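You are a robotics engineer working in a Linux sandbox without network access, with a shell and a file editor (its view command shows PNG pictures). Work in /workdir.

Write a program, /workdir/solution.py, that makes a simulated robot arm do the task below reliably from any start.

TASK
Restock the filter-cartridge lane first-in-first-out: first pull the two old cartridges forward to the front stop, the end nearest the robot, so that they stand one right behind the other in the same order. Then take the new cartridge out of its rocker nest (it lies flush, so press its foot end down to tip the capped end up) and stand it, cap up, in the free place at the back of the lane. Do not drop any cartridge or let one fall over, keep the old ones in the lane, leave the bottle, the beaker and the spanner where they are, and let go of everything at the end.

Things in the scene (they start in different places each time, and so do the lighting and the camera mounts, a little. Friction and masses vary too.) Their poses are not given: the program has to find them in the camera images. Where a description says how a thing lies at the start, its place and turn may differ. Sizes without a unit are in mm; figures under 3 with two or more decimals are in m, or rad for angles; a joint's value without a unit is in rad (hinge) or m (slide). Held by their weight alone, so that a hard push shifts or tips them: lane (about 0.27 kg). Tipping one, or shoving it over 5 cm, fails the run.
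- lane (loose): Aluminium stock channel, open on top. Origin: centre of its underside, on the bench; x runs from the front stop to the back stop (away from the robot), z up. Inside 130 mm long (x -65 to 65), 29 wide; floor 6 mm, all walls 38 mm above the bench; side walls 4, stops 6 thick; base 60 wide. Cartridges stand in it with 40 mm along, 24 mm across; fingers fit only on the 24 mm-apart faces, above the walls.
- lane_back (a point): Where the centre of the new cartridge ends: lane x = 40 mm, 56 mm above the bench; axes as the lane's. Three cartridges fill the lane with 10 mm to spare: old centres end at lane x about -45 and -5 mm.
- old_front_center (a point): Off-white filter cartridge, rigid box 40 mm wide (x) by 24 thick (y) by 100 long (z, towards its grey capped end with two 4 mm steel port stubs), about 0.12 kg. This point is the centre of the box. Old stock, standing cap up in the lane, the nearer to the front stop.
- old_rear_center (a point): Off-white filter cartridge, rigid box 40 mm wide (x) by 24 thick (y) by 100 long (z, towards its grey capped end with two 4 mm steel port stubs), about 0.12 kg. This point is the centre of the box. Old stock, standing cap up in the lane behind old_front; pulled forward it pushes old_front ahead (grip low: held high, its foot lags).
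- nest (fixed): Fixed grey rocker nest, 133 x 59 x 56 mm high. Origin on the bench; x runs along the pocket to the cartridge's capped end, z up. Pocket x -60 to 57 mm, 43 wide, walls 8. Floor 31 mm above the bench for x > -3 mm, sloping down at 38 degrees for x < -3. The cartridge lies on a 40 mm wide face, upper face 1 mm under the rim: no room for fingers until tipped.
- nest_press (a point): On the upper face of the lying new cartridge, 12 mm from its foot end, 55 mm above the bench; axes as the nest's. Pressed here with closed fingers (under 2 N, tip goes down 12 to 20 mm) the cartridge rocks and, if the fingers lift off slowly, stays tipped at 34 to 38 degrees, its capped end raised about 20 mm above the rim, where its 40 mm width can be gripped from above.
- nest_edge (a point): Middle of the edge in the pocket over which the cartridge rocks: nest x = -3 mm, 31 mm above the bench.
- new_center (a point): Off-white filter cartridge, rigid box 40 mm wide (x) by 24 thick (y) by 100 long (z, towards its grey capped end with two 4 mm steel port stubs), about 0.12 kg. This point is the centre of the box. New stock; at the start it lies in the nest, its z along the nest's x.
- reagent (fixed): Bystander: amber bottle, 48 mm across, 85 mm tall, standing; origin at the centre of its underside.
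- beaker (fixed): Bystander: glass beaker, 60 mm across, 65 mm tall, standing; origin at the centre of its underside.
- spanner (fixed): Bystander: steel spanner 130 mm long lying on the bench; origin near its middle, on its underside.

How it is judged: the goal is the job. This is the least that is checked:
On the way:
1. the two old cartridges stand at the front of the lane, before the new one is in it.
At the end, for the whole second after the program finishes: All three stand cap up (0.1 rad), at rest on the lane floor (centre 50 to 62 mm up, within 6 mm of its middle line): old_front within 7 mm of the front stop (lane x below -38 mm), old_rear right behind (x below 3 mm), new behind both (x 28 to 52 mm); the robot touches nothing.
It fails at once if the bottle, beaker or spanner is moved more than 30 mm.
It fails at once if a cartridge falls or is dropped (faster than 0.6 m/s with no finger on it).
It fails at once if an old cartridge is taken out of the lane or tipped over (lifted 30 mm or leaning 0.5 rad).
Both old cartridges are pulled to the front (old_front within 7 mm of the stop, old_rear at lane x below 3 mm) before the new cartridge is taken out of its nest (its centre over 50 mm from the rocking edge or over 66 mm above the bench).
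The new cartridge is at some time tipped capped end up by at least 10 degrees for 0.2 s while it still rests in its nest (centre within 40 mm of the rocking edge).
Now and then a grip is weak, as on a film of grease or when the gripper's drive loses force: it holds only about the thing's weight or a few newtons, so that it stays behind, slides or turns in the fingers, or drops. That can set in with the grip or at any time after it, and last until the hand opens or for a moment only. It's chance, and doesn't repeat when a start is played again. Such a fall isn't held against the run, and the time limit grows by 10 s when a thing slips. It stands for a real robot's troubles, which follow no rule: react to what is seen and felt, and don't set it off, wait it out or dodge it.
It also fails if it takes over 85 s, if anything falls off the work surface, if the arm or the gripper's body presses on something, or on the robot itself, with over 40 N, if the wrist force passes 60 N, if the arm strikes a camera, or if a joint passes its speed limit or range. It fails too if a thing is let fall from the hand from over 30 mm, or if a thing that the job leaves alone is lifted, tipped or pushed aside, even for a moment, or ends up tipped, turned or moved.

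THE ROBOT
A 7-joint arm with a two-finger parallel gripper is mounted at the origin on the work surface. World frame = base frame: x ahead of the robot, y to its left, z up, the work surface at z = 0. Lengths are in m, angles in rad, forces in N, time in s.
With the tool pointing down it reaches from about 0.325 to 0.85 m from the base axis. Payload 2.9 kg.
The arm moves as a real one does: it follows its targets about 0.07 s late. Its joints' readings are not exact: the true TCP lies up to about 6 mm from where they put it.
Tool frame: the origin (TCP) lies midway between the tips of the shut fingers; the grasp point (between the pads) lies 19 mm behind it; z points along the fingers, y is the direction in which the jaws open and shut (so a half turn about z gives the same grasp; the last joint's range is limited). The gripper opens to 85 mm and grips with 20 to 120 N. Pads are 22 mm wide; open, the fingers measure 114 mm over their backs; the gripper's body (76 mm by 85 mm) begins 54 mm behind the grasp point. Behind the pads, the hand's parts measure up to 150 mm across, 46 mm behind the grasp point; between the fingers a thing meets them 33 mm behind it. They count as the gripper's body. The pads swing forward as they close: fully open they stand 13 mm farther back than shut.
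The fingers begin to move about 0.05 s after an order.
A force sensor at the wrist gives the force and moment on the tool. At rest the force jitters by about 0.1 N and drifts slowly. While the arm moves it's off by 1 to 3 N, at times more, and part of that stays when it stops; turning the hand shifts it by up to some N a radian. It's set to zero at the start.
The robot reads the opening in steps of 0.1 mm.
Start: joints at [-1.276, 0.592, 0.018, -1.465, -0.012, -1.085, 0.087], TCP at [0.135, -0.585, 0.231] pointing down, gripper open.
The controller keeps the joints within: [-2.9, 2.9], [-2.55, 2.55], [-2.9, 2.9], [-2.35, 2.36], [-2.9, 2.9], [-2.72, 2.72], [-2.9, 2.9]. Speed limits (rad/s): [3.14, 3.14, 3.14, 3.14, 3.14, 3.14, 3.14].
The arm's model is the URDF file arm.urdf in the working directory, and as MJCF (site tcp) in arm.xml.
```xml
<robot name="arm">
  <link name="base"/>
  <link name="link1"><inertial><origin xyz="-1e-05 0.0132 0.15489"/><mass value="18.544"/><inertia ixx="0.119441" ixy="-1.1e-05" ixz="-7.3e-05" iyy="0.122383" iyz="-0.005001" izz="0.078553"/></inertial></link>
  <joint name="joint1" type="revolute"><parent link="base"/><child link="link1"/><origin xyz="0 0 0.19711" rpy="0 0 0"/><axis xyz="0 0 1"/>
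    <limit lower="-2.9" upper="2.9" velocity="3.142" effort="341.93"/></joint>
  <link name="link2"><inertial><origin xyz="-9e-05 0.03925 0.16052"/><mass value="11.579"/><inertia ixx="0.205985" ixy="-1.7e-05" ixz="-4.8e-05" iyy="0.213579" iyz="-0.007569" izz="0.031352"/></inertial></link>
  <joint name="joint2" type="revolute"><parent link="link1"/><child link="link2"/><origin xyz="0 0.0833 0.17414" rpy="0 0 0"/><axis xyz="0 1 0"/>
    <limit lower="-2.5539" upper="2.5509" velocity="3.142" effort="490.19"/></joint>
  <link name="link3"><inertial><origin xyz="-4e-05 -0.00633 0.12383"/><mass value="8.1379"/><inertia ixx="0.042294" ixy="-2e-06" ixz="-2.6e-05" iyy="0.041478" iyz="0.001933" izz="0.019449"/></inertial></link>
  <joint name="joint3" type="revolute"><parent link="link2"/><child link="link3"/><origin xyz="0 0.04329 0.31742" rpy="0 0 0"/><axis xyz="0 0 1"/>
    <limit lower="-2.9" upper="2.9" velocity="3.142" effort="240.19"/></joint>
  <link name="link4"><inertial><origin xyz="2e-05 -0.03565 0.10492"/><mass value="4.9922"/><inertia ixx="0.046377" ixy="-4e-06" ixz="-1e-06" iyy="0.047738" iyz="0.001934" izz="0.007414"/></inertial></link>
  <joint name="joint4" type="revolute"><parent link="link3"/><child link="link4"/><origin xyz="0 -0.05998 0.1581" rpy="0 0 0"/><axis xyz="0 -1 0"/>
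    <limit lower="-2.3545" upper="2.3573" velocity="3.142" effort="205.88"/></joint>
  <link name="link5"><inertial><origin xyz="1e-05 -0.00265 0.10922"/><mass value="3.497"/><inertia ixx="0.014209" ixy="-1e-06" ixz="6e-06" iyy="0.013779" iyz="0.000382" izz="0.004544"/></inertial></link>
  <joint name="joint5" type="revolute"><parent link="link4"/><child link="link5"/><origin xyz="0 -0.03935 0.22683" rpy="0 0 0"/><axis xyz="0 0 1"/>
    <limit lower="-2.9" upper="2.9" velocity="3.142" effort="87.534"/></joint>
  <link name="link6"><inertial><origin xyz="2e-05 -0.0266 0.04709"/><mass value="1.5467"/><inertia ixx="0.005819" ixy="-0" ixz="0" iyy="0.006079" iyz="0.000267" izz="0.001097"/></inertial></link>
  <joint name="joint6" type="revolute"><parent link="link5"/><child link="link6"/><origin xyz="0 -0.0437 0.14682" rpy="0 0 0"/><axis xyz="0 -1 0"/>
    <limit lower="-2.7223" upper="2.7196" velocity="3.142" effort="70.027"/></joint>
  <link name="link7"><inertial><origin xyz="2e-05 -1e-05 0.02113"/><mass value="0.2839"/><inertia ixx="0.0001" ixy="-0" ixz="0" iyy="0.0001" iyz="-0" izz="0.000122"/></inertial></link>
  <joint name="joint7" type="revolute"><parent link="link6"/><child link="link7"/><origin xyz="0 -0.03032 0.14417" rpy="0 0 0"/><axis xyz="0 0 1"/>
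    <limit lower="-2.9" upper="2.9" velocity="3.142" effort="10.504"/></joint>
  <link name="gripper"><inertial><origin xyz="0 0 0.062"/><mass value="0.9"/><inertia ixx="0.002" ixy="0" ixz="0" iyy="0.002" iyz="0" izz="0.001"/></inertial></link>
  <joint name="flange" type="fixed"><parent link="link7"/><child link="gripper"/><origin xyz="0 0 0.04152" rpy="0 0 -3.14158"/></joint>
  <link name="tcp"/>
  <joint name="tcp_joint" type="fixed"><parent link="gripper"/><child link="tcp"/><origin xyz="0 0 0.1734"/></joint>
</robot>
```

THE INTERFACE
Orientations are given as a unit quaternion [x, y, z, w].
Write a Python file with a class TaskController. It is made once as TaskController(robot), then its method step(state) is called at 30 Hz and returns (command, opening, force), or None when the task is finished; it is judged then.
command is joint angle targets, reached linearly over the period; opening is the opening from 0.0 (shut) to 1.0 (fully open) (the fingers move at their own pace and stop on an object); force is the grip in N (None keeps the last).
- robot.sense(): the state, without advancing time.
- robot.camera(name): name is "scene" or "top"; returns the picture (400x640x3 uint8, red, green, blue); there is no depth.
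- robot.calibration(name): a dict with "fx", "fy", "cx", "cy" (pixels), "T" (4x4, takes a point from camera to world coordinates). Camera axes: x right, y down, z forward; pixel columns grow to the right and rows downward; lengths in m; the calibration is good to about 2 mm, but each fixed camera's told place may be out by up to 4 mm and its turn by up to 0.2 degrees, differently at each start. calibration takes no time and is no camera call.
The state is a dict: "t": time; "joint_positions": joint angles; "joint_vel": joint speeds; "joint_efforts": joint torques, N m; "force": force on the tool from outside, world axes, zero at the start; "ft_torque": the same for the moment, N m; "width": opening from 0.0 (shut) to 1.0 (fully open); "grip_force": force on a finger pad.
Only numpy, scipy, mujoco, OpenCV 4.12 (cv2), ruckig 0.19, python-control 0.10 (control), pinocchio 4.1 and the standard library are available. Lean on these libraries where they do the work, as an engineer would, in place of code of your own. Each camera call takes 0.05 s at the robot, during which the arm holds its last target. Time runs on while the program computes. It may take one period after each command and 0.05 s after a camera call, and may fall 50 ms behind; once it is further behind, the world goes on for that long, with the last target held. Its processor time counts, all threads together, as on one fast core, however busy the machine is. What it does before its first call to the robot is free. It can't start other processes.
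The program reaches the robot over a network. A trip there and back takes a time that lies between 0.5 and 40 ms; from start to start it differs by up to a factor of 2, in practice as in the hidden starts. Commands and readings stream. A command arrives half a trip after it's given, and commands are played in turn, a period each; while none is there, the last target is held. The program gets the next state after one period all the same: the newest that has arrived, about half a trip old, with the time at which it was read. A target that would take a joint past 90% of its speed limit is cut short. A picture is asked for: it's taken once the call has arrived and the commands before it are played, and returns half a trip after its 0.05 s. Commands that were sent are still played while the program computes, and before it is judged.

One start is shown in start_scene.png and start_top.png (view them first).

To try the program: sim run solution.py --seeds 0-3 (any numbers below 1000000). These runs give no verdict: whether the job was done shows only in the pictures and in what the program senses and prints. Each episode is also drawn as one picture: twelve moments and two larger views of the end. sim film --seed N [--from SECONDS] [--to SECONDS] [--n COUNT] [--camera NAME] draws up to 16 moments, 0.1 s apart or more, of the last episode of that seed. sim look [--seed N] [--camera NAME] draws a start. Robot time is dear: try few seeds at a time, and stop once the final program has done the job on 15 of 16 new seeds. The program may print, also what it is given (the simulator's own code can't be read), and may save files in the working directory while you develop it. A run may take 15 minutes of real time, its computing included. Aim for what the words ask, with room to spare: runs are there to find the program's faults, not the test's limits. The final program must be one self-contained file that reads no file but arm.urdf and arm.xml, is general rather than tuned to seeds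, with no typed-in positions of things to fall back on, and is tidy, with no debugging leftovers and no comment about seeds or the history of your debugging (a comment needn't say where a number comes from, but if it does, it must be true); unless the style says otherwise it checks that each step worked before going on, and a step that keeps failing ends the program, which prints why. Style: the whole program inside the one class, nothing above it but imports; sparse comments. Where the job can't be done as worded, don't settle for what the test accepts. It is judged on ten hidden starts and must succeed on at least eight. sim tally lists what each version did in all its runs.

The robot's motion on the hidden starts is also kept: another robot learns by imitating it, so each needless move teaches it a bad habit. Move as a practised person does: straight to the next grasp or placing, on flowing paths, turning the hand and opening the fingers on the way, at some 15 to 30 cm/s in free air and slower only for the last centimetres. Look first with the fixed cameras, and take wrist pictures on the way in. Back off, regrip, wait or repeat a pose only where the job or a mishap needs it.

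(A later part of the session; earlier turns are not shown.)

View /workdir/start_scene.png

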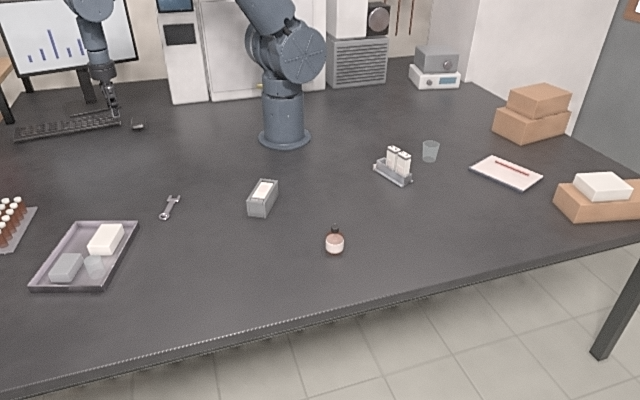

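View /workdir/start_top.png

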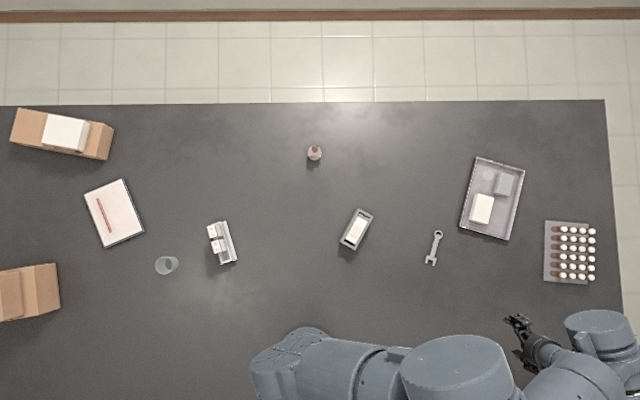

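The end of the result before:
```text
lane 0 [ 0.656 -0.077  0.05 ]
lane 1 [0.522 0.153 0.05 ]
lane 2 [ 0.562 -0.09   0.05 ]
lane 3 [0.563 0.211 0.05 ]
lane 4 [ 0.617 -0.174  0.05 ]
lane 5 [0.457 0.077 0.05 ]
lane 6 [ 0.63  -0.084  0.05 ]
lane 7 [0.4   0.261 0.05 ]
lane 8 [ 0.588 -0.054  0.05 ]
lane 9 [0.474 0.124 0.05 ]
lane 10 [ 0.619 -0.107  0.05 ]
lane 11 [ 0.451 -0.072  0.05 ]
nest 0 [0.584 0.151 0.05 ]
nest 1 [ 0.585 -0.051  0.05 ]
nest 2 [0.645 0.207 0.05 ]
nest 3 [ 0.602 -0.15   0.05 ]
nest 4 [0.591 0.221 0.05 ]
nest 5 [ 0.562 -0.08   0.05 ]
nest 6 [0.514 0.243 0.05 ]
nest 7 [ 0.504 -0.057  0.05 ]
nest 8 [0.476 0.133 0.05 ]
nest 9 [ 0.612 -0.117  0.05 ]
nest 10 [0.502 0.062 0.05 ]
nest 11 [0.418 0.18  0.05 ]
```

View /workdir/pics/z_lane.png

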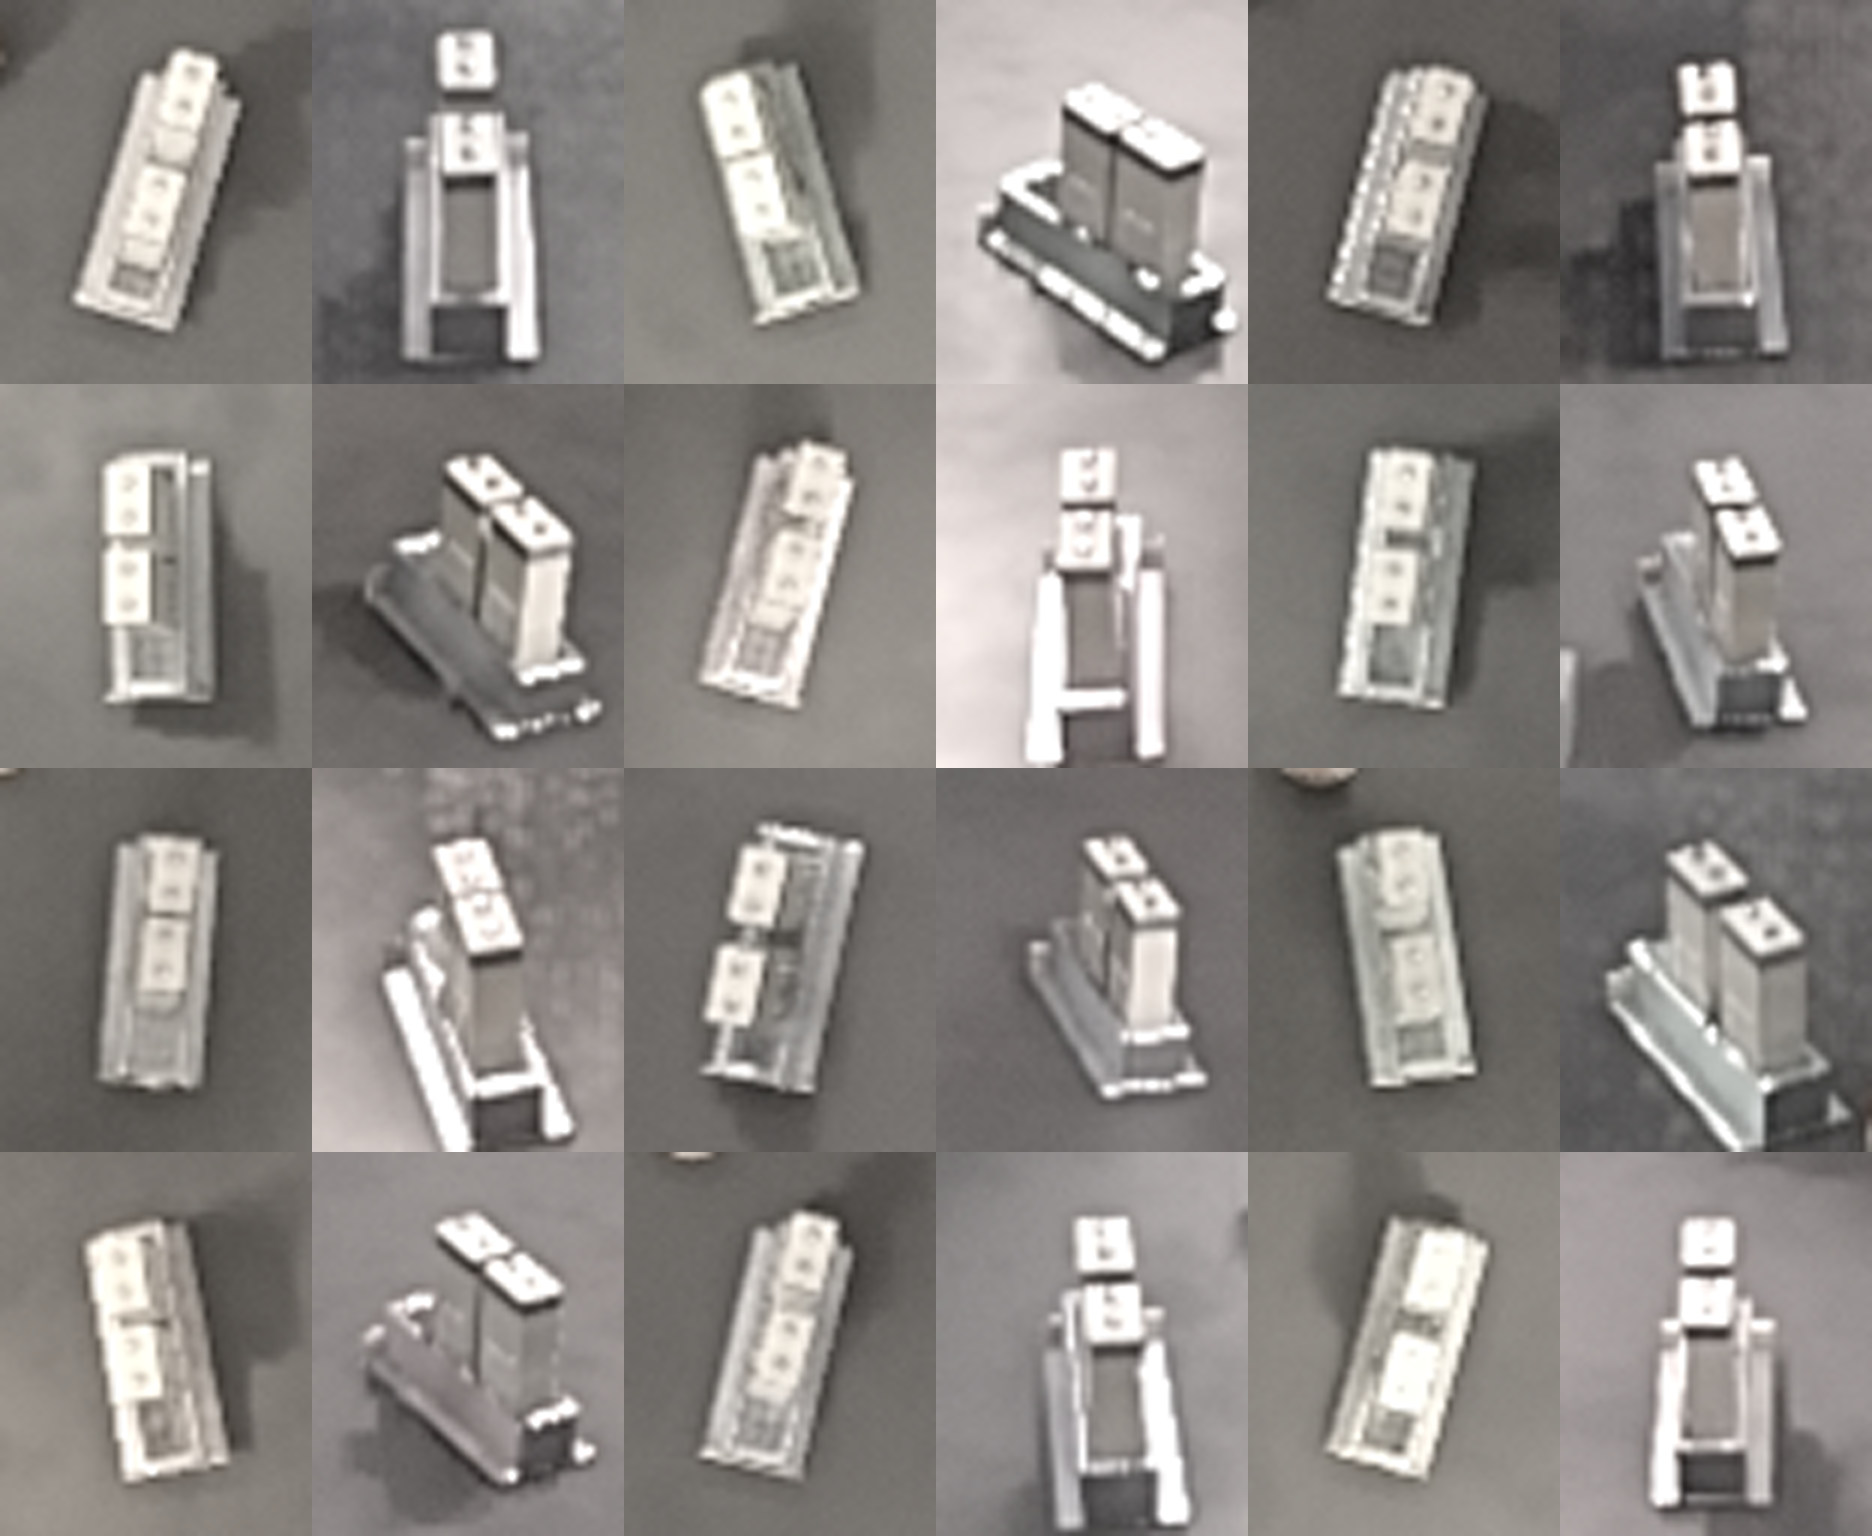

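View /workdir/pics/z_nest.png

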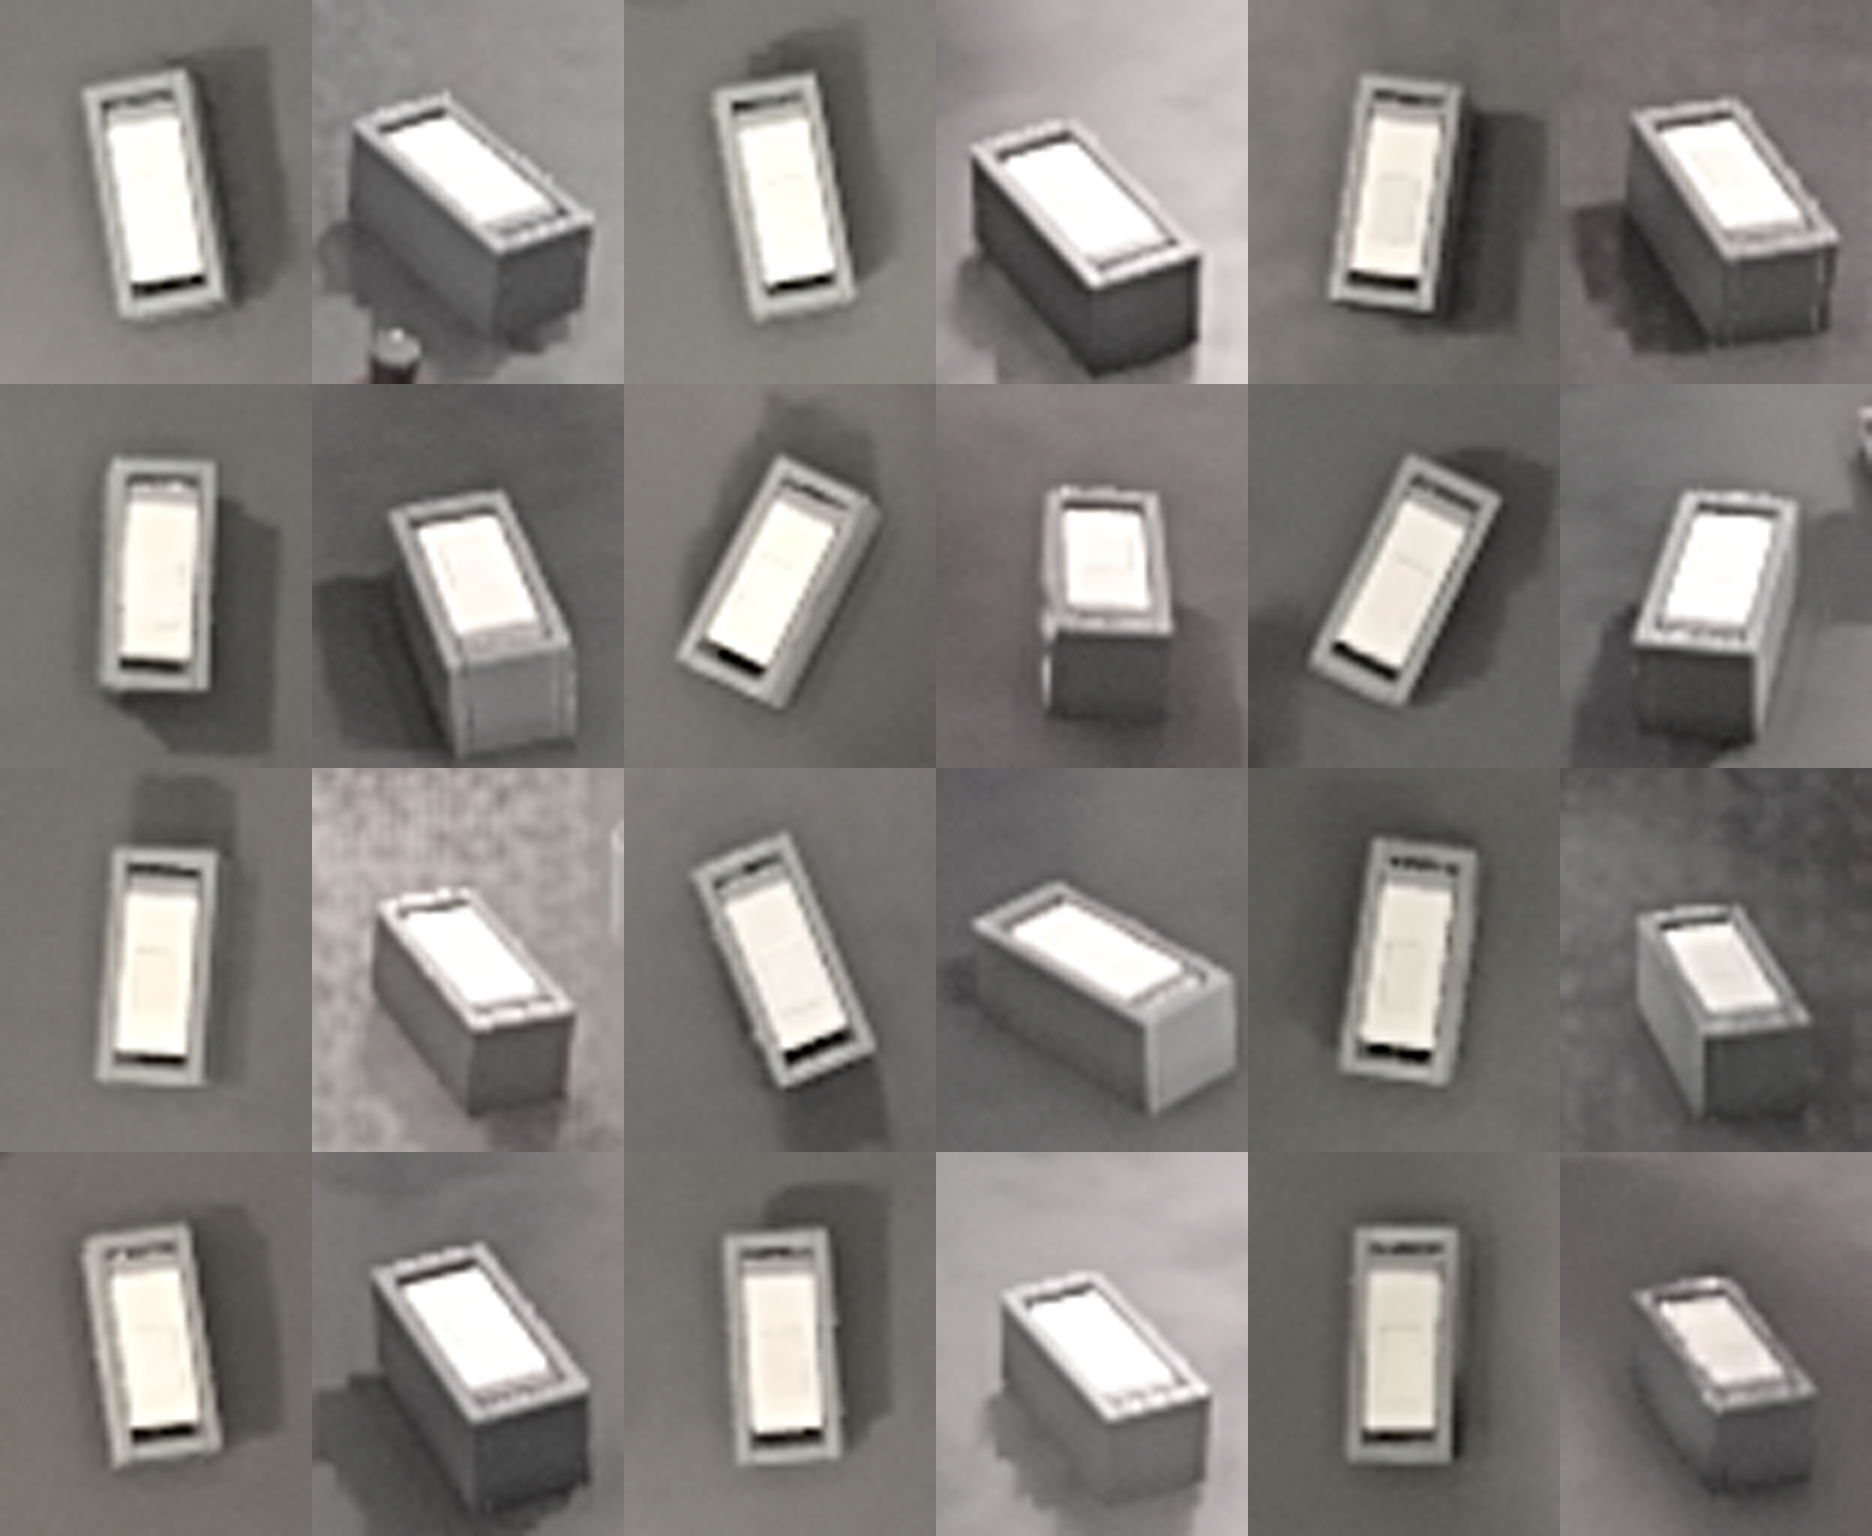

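```bash
cd /workdir; cat > dev/vis.py <<'E'
import cv2
import numpy as np
from scipy.spatial.transform import Rotation as Rot

class V:
    SUB = 5
    BLUR, SHARP = 0.55, 0.5
    CORNERS = np.array([[i & 1, i >> 1 & 1, i >> 2] for i in range(8)], float)
    FACES = np.array([[0, 2, 6, 4], [0, 1, 5, 4], [0, 1, 3, 2], [1, 3, 7, 5], [2, 3, 7, 6], [4, 5, 7, 6]])
    LANE = np.array([[-71, -30, 0, 71, -18.5, 6], [-71, 18.5, 0, 71, 30, 6], [-65, -14.5, 0, 65, 14.5, 6],
                     [-65, -18.5, 6, 65, -14.5, 38], [-65, 14.5, 6, 65, 18.5, 38],
                     [-71, -18.5, 0, -65, 18.5, 38], [65, -18.5, 0, 71, 18.5, 38]]) / 1000
    NEST = np.array([[-60, -21.5, 0, -3, 21.5, 2], [-3, -21.5, 0, 57, 21.5, 31],
                     [-60, -29.5, 0, 57, -21.5, 56], [-60, 21.5, 0, 57, 29.5, 56],
                     [-68, -29.5, 0, -60, 29.5, 56], [57, -29.5, 0, 65, 29.5, 56]]) / 1000
    CART = np.array([[-20, -12, -50, 20, 12, 42], [-20, -12, 42, 20, 12, 50],
                     [-13, -3, 50, -7, 3, 54], [7, -3, 50, 13, 3, 54]]) / 1000

    @staticmethod
    def frame(x=0., y=0., z=0., yaw=0., pitch=0., roll=0.):
        T = np.eye(4)
        T[:3, :3] = cv2.Rodrigues(np.array([0., 0., yaw]))[0] @ cv2.Rodrigues(np.array([0., pitch, 0.]))[0] @ cv2.Rodrigues(np.array([roll, 0., 0.]))[0]
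        T[:3, 3] = x, y, z
        return T

    def setcam(self, name, c):
        K = np.array([[c["fx"], 0, c["cx"]], [0, c["fy"], c["cy"]], [0, 0, 1]])
        return dict(P=K @ np.linalg.inv(c["T"])[:3], eye=c["T"][:3, 3], f=c["fx"], shift=np.zeros(2))

    def project(self, cam, pts):
        h = pts @ cam["P"][:, :3].T + cam["P"][:, 3]
        return h[..., :2] / h[..., 2:] + cam["shift"]

    def corners(self, parts):
        out = []
        for T, b in parts:
            local = b[:, None, :3] + self.CORNERS * (b[:, None, 3:] - b[:, None, :3])
            out.append(local @ T[:3, :3].T + T[:3, 3])
        return np.concatenate(out)

    def face_order(self, cam, parts):
        pts = self.corners(parts)
        box = np.concatenate([b for _, b in parts])
        inv = np.concatenate([[np.linalg.inv(T)] * len(b) for T, b in parts])
        loc = np.einsum("iab,jcb->ijca", inv[:, :3, :3], pts) + inv[:, None, None, :3, 3]
        eye = inv[:, :3, :3] @ cam["eye"] + inv[:, :3, 3]
        seen = np.hstack([eye < box[:, :3], eye > box[:, 3:]])
        gaps = np.concatenate([box[:, None, :3] - loc.max(2), loc.min(2) - box[:, None, 3:]], 2)
        gap, behind = gaps.max(2), np.take_along_axis(seen, gaps.argmax(2), 1)
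        uv = self.project(cam, pts)
        meet = (uv.min(1)[:, None] < uv.max(1)[None]).all(2)
        covers = np.where(gap >= gap.T, ~behind, behind.T) & meet & meet.T
        np.fill_diagonal(covers, False)
        left, order = list(range(len(box))), []
        while left:
            i = left.pop(int(covers[np.ix_(left, left)].sum(1).argmin()))
            order += [(i, f) for f in np.flatnonzero(seen[i])]
        return np.array(order)

    def labels(self, cam, parts, order, lo, size, shift):
        uv = self.project(cam, self.corners(parts)) + shift
        quads = ((uv - lo + 0.5) * self.SUB - 0.5)[order[:, :1], self.FACES[order[:, 1]]]
        out = np.zeros((size[1] * self.SUB, size[0] * self.SUB), np.uint8)
        for k, q in enumerate(np.rint(quads * 16).astype(np.int32)):
            cv2.fillConvexPoly(out, q, k + 1, cv2.LINE_8, 4)
        return out

    def optics(self, img, blur):
        img = cv2.GaussianBlur(img, (0, 0), blur)
        return img + self.SHARP * (img - cv2.GaussianBlur(img, (0, 0), 1.0))

    def fit(self, views, model, p0, prior, step, slack=0.1, blurs=(1.2, 1.0, .6, .6, 0, 0, 0, 0), dbg=None):
        """views: [(cam, grey, visible)]"""
        n = len(p0)
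        x = np.r_[p0, np.zeros(2 * len(views))]
        x0, spread = x.copy(), np.r_[prior, np.full(2 * len(views), slack)]
        for extra in blurs:
            H, g, cost = np.diag(spread ** -2.), (x0 - x) / spread ** 2, []
            parts = model(x[:n])
            moved = [(model(x[:n] + d), model(x[:n] - d)) for d in np.diag(step)]
            for v, (cam, grey, visible) in enumerate(views):
                shift = x[n + 2 * v:n + 2 * v + 2]
                uv = self.project(cam, self.corners(parts)).reshape(-1, 2) + shift
                lo = np.maximum(uv.min(0).astype(int) - 6, 0)
                hi = np.minimum(uv.max(0).astype(int) + 8, grey.shape[::-1])
                size = hi - lo
                img, ok = grey[lo[1]:hi[1], lo[0]:hi[0]], visible[lo[1]:hi[1], lo[0]:hi[0]]
                order = self.face_order(cam, parts)
                lab = self.labels(cam, parts, order, lo, size, shift)
                m = len(order) + 1
                cell = np.arange(lab.shape[0])[:, None] // self.SUB * size[0] + np.arange(lab.shape[1]) // self.SUB
                cover = np.bincount((cell * m + lab).ravel(), minlength=size.prod() * m)
                cover = cover.reshape(size[1], size[0], m).astype(np.float32) / self.SUB ** 2
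                solid = (cover[..., 0] < 0.9).astype(np.uint8)
                outside = (cv2.dilate(solid, np.ones((3, 3)), iterations=1 + (extra > .8)) == 0) * ok.astype(np.float32)
                s = 1.5 + extra
                back = (cv2.GaussianBlur(img * outside, (0, 0), s) + 1e-4 * img.mean()) / (cv2.GaussianBlur(outside, (0, 0), s) + 1e-4)
                use = (cv2.dilate(solid, np.ones((5, 5))) > 0) & ok
                if use.sum() < 30:
                    continue
                if extra:
                    img = cv2.GaussianBlur(img, (0, 0), extra)
                blur = np.hypot(self.BLUR, extra)
                A = self.optics(cover, blur)[use]
                y = img[use] - A[:, 0] * back[use]
                A, w = A[:, 1:], np.ones(len(y), np.float32)
                for _ in range(2):
                    Aw = A * w[:, None]
                    N = Aw.T @ A + 0.02 * np.eye(m - 1)
                    tone = np.linalg.solve(N, Aw.T @ y + 0.02 * img.mean())
                    r = y - A @ tone
                    w = (1 / (1 + (r / 20) ** 2)).astype(np.float32)
                lut = np.zeros((256, 2), np.float32)
                lut[0, 1], lut[1:m, 0] = 1, np.clip(tone, 0, 300)
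                def draw(lab):
                    both = cv2.resize(lut.take(lab, 0), tuple(size), interpolation=cv2.INTER_AREA)
                    return both[..., 0] + both[..., 1] * back
                cols = [(draw(self.labels(cam, a, order, lo, size, shift)) - draw(self.labels(cam, b, order, lo, size, shift))) / (2 * h)
                        for (a, b), h in zip(moved, step)]
                now = draw(lab)
                cols += [-d for d in np.gradient(now)[::-1]]
                J = self.optics(np.dstack(cols).astype(np.float32), blur)[use]
                Aw = A * w[:, None]
                J = J - A @ np.linalg.solve(N, Aw.T @ J)
                idx = np.r_[:n, n + 2 * v, n + 2 * v + 1]
                Jw = J * w[:, None] / 30 ** 2
                H[np.ix_(idx, idx)] += Jw.T @ J
                g[idx] += Jw.T @ r
                cost.append((np.mean(np.log1p((r / 20) ** 2)), np.mean(np.log1p(((img - back)[use] / 20) ** 2))))
                if dbg is not None:
                    dbg[v] = (img, self.optics(now.astype(np.float32), blur))
            x = x + np.linalg.solve(H, g) * 1.3
        return x[:n], x[n:].reshape(-1, 2), np.array(cost), np.sqrt(np.diag(np.linalg.inv(H)))[:n]

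    def lane_model(self, p):
        L = self.frame(p[0], p[1], 0, p[2])
        return [(L, self.LANE), (L @ self.frame(p[3], p[5], .056), self.CART), (L @ self.frame(p[4], p[6], .056), self.CART)]

    def in_nest(self, tilt, slide):
        return self.frame(-.003, 0, .031, 0, -tilt) @ self.frame(.003 + slide, 0, .012, np.pi / 2, 0, np.pi / 2)

    def nest_model(self, p):
        N = self.frame(p[0], p[1], 0, p[2])
        return [(N, self.NEST), (N @ self.in_nest(0, p[3]), self.CART)]

    def search(self, views, rects, count=3):
        """rects: (z, x0, x1, half width, weight of ends)"""
        res, yaws = 0.003, np.radians(np.arange(-48, 49, 6))
        centre, n = np.array([0.56, 0.03]), np.array([200, 260])
        best, arg = None, None
        found = []
        for yaw in yaws:
            G = self.frame(*centre, 0, yaw) @ self.frame(*(-n * res / 2))
            total = 0
            for cam, grey, _ in views:
                score = np.zeros(n[::-1], np.float32)
                planes = {}
                for z, x0, x1, half, ends in rects:
                    if z not in planes:
                        M = cam["P"] @ G @ np.array([[res, 0, 0], [0, res, 0], [0, 0, z], [0, 0, 1]])
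                        flat = cv2.warpPerspective(grey, M, tuple(n), flags=cv2.INTER_LINEAR | cv2.WARP_INVERSE_MAP, borderMode=cv2.BORDER_REPLICATE)
                        gx, gy = (np.abs(cv2.Sobel(flat, -1, *d, scale=1 / 8)) for d in ((1, 0), (0, 1)))
                        gx, gy = np.sqrt(gx), np.sqrt(gy)
                        planes[z] = gx, gy
                    gx, gy = planes[z]
                    side = cv2.blur(gy - .7 * gx, (int((x1 - x0) / res) - 2 | 1, 1))
                    end = cv2.blur(gx - .7 * gy, (1, int(2 * half / res) - 2 | 1))
                    for s in (-1, 1):
                        score += np.roll(side, (-round(s * half / res), -round((x0 + x1) / 2 / res)), (0, 1))
                    if ends:
                        for x in (x0, x1):
                            score += ends * np.roll(end, -round(x / res), 1)
                total = total + cv2.dilate(score, np.ones((3, 3))) + 0.2 * score
            for _ in range(count):
                _, top, _, (i, j) = cv2.minMaxLoc(total)
                found.append((top, *(G @ [i * res, j * res, 0, 1])[:2], yaw))
                cv2.circle(total, (i, j), 15, -1e3, -1)
        out = []
        for s, *p in sorted(found, reverse=True):
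            if all(np.hypot(p[0] - q[1], p[1] - q[2]) > .06 for q in out):
                out.append((s, *p))
        return np.array(out[:count])
E
cat > dev/t1.py <<'E'
import sys,pickle,time;sys.path.insert(0,'dev')
from vis import *
cv2.setNumThreads(1);np.set_printoptions(precision=4,suppress=True,linewidth=150)
v=V();tl=[];tn=[]
for i in range(12):
    d=pickle.load(open(f"data/s{i}.pkl","rb"))
    views=[(v.setcam(n,d[n+"_cal"]),cv2.cvtColor(d[n][0],cv2.COLOR_RGB2GRAY).astype(np.float32),np.ones((400,640),bool)) for n in("top","scene")]
    t=time.time()
    a=v.search(views,[(.056,-.068,.065,.0295,1),(.056,-.05,.042,.02,1)])
    b=v.search(views,[(.006,-.071,.071,.03,.7),(.038,-.071,.071,.0185,.5),(.106,-.025,.055,.012,0)])
    t1=time.time()
    print(i,"nest",a[0],a[1,0],"lane",b[0],b[1])
    g={};p,s,c,sd=v.fit(views,v.nest_model,np.r_[a[0,1:],0],[.02,.02,.2,.003],[.001,.001,.02,.001],1.0,dbg=g);tn+=[g[0],g[1]]
    print("   ",p,s.ravel(),c.ravel(),sd*1e3)
    b=[q for q in b if np.hypot(*(q[1:3]-p[:2]))>.1]
    g={};p,s,c,sd=v.fit(views,v.lane_model,np.r_[b[0][1:],-.01,.038,0,0],[.02,.02,.2,.02,.02,.002,.002],[.001,.001,.02,.001,.001,.001,.001],1.0,dbg=g);tl+=[g[0],g[1]]
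    print("   ",p,s.ravel(),c.ravel(),sd*1e3,round(t1-t,2),round(time.time()-t1,2))
def pad(a):
    o=np.zeros((72,52));a=a[:72,:52];o[:a.shape[0],:a.shape[1]]=a;return o
for nm,t in(("l",tl),("n",tn)):
    t=[np.hstack([pad(a),pad(b)]) for a,b in t]
    im=np.vstack([np.hstack(t[r*4:r*4+4]) for r in range(6)])
    cv2.imwrite(f"pics/f_{nm}.png",cv2.resize(np.clip(im,0,255).astype(np.uint8),None,fx=4,fy=4,interpolation=cv2.INTER_CUBIC))
E
OPENBLAS_NUM_THREADS=1 python dev/t1.py
```

View /workdir/pics/f_l.png

```text
0 nest [71.2201  0.5826  0.1544  0.2094] 42.975921630859375 lane [67.9439  0.6547 -0.0765 -0.3142] [34.093   0.5914  0.1563  0.2094]
    [ 0.5842  0.1483  0.1751 -0.0014] [-1.4978 -0.5834  1.1769 -2.7809] [0.1321 1.8972 0.1325 1.4256] [0.2845 0.2571 2.9498 0.2884]
    [ 0.6564 -0.0766 -0.2946 -0.0213  0.0444 -0.0002  0.0002] [ 0.4315 -1.4835 -0.6676 -1.4093] [0.2316 2.1427 0.3346 1.6441] [0.3065 0.1787 1.9778 0.3473 0.337  0.2082 0.2517] 0.12 0.18
1 nest [74.5274  0.59   -0.0543  0.1047] 32.61635971069336 lane [51.5672  0.5306  0.1592  0.3142] [42.3469  0.5903 -0.0573  0.1047]
    [ 0.5873 -0.0577  0.1501 -0.0019] [-1.8356  0.2071  0.3016  1.3391] [0.124  2.0613 0.1892 1.8022] [0.2926 0.2592 2.5967 0.2966]
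    [ 0.5297  0.1621  0.2682 -0.009   0.0353 -0.0008 -0.001 ] [ 0.1676  0.299  -1.4835  1.7087] [0.3046 1.6104 0.5354 1.7138] [0.3394 0.2721 2.8689 0.4546 0.3568 0.3618 0.314 ] 0.12 0.19
2 nest [90.792   0.6457  0.214  -0.1047] 40.64766311645508 lane [70.4139  0.5644 -0.0936 -0.2094] [37.9811  0.6434  0.2203 -0.1047]
    [ 0.6463  0.2101 -0.1023 -0.0007] [-0.695  -0.3013  0.7192 -0.8994] [0.1669 1.7596 0.1313 1.5114] [0.2498 0.2383 2.7933 0.285 ]
    [ 0.5663 -0.0947 -0.2454 -0.0127  0.0418 -0.0001 -0.0007] [-0.2682  0.1778  0.3817 -0.5727] [0.3345 2.0279 0.2777 1.4709] [0.3313 0.2227 2.7777 0.42   0.3744 0.2559 0.2746] 0.11 0.16
3 nest [88.6935  0.608  -0.15    0.    ] 33.08879089355469 lane [64.8889  0.569   0.219   0.    ] [44.1922  0.608  -0.15    0.    ]
    [ 0.604  -0.1513 -0.0255 -0.0006] [-0.4624 -0.6558  1.2869  0.514 ] [0.1565 2.0474 0.1546 1.4026] [0.3155 0.2364 2.7999 0.3221]
    [ 0.568   0.2176  0.0505 -0.0142  0.0344  0.0007  0.0001] [ 0.0257  0.2395 -0.1012  0.6816] [0.236  1.4651 0.3788 1.2133] [0.2802 0.253  3.1562 0.4039 0.3759 0.2753 0.2797] 0.1 0.15
4 nest [88.1685  0.5915  0.2261 -0.4189] 39.51063537597656 lane [59.6342  0.6211 -0.1731 -0.2094] [41.6565  0.59    0.2301 -0.4189]
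    [ 0.5912  0.2269 -0.4304 -0.0003] [ 0.3734 -0.4707  0.1581 -0.9399] [0.1538 1.8717 0.1514 1.5959] [0.2973 0.258  2.868  0.3064]
    [ 0.623  -0.1724 -0.2525 -0.0113  0.0398  0.0012  0.0019] [ 0.8115 -0.4691 -1.0751  0.2434] [0.2759 1.7652 0.3845 1.561 ] [0.3125 0.2144 2.7063 0.4031 0.3394 0.3662 0.2983] 0.1 0.16
5 nest [87.3199  0.5636 -0.08   -0.4189] 31.926984786987305 lane [63.835   0.4597  0.0798 -0.1047] [42.0676  0.5596 -0.0815 -0.4189]
    [ 0.5628 -0.083  -0.4604 -0.0015] [-1.1598  0.066   0.4323 -0.1593] [0.1138 2.013  0.1602 1.7495] [0.317  0.2477 2.7876 0.3305]
    [ 0.4621  0.0783 -0.1317 -0.0081  0.0459  0.0014  0.0004] [-0.5281  0.8432 -0.8434 -0.1667] [0.2821 1.8945 0.3367 1.0864] [0.3299 0.225  2.7541 0.3987 0.3474 0.4005 0.2962] 0.11 0.16
6 nest [78.948  0.515  0.243  0.   ] 35.778324127197266 lane [68.7838  0.6352 -0.0865 -0.1047] [31.05    0.5338 -0.3892 -0.8378]
    [ 0.516   0.2424 -0.0411 -0.0016] [-0.0152  0.5315  0.0597  0.1601] [0.1367 1.6588 0.1551 1.5606] [0.3346 0.2424 3.0642 0.3272]
    [ 0.6354 -0.0876 -0.0746 -0.0093  0.0362  0.0013 -0.0006] [-0.4397  0.1651  0.9931  0.5469] [0.2016 1.9197 0.3743 1.5176] [0.3115 0.2074 2.3212 0.5107 0.3402 0.2827 0.2284] 0.12 0.18
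7 nest [88.2848  0.5064 -0.0562  0.4189] 30.842992782592773 lane [58.0942  0.4029  0.272  -0.2094] [43.998   0.5077 -0.059   0.4189]
    [ 0.5025 -0.0557  0.412  -0.0004] [ 0.0805 -1.4613  1.2495 -0.072 ] [0.1526 1.8994 0.1056 1.3707] [0.3558 0.302  3.0824 0.3294]
    [ 0.4063  0.269  -0.1664 -0.0168  0.038   0.001   0.0004] [ 0.1012  0.7742  0.8939 -0.6841] [0.3131 1.4959 0.366  1.264 ] [0.2847 0.2219 3.0928 0.3833 0.318  0.2842 0.2856] 0.11 0.17
8 nest [73.448   0.4832  0.1316 -0.1047] 35.527183532714844 lane [54.7941  0.5999 -0.0566  0.2094] [38.7704  0.4805  0.1349 -0.1047]
    [ 0.4833  0.1319 -0.1075 -0.0006] [-0.1524  1.2801  0.3833  0.9668] [0.1641 1.9072 0.1513 1.2541] [0.3737 0.2902 3.5576 0.3542]
    [ 0.6014 -0.0561  0.1747 -0.0192  0.0391  0.001  -0.0002] [-0.5582  1.4406  0.9238  0.9066] [0.2469 2.0994 0.3812 1.5953] [0.3243 0.2167 2.521  0.3938 0.3762 0.3213 0.2676] 0.11 0.18
9 nest [91.9965  0.6112 -0.1124  0.1047] 33.56172561645508 lane [61.8775  0.4741  0.1313  0.2094] [35.0392  0.6237 -0.1171  0.1047]
    [ 0.6089 -0.1165  0.1118 -0.0012] [-0.8341 -1.9443  1.3067 -0.2166] [0.1288 2.106  0.1328 1.5994] [0.2861 0.2377 2.6104 0.3078]
    [ 0.4724  0.1314  0.1698 -0.0101  0.0395  0.0001 -0.0008] [-0.0317 -0.4508 -0.5322 -0.5422] [0.2705 1.847  0.3251 0.9142] [0.3273 0.2631 2.8995 0.4212 0.4185 0.4214 0.3772] 0.13 0.18
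10 nest [80.1157  0.5052  0.0635  0.1047] 37.385276794433594 lane [72.9674  0.6237 -0.1032 -0.2094] [39.178   0.5049  0.0664  0.1047]
    [ 0.5057  0.0595  0.0926 -0.0005] [-0.9884  0.6074  2.0212 -0.1868] [0.1415 1.9649 0.1137 1.4287] [0.3296 0.2998 3.1703 0.3207]
    [ 0.6234 -0.1035 -0.2152 -0.0117  0.0449  0.0002  0.    ] [0.9896 0.388  0.4253 0.9301] [0.2477 1.9644 0.2876 1.5293] [0.3084 0.2028 2.4346 0.3939 0.3289 0.2571 0.2568] 0.11 0.17
11 nest [80.8636  0.422   0.18    0.    ] 41.1169548034668 lane [68.7119  0.4536 -0.0742 -0.3142] [38.5495  0.419   0.189   0.    ]
    [ 0.4236  0.1801 -0.0256 -0.0008] [-0.4737  0.671  -0.2853 -0.1471] [0.1549 1.6241 0.1714 1.0472] [0.3681 0.2791 3.5865 0.3444]
    [ 0.4588 -0.075  -0.2761 -0.0178  0.041  -0.      0.0007] [-0.1951  1.8309 -1.0576 -0.1949] [0.3024 1.9069 0.3183 1.5638] [0.3204 0.2029 2.4977 0.3951 0.4915 0.3396 0.3036] 0.11 0.15
```

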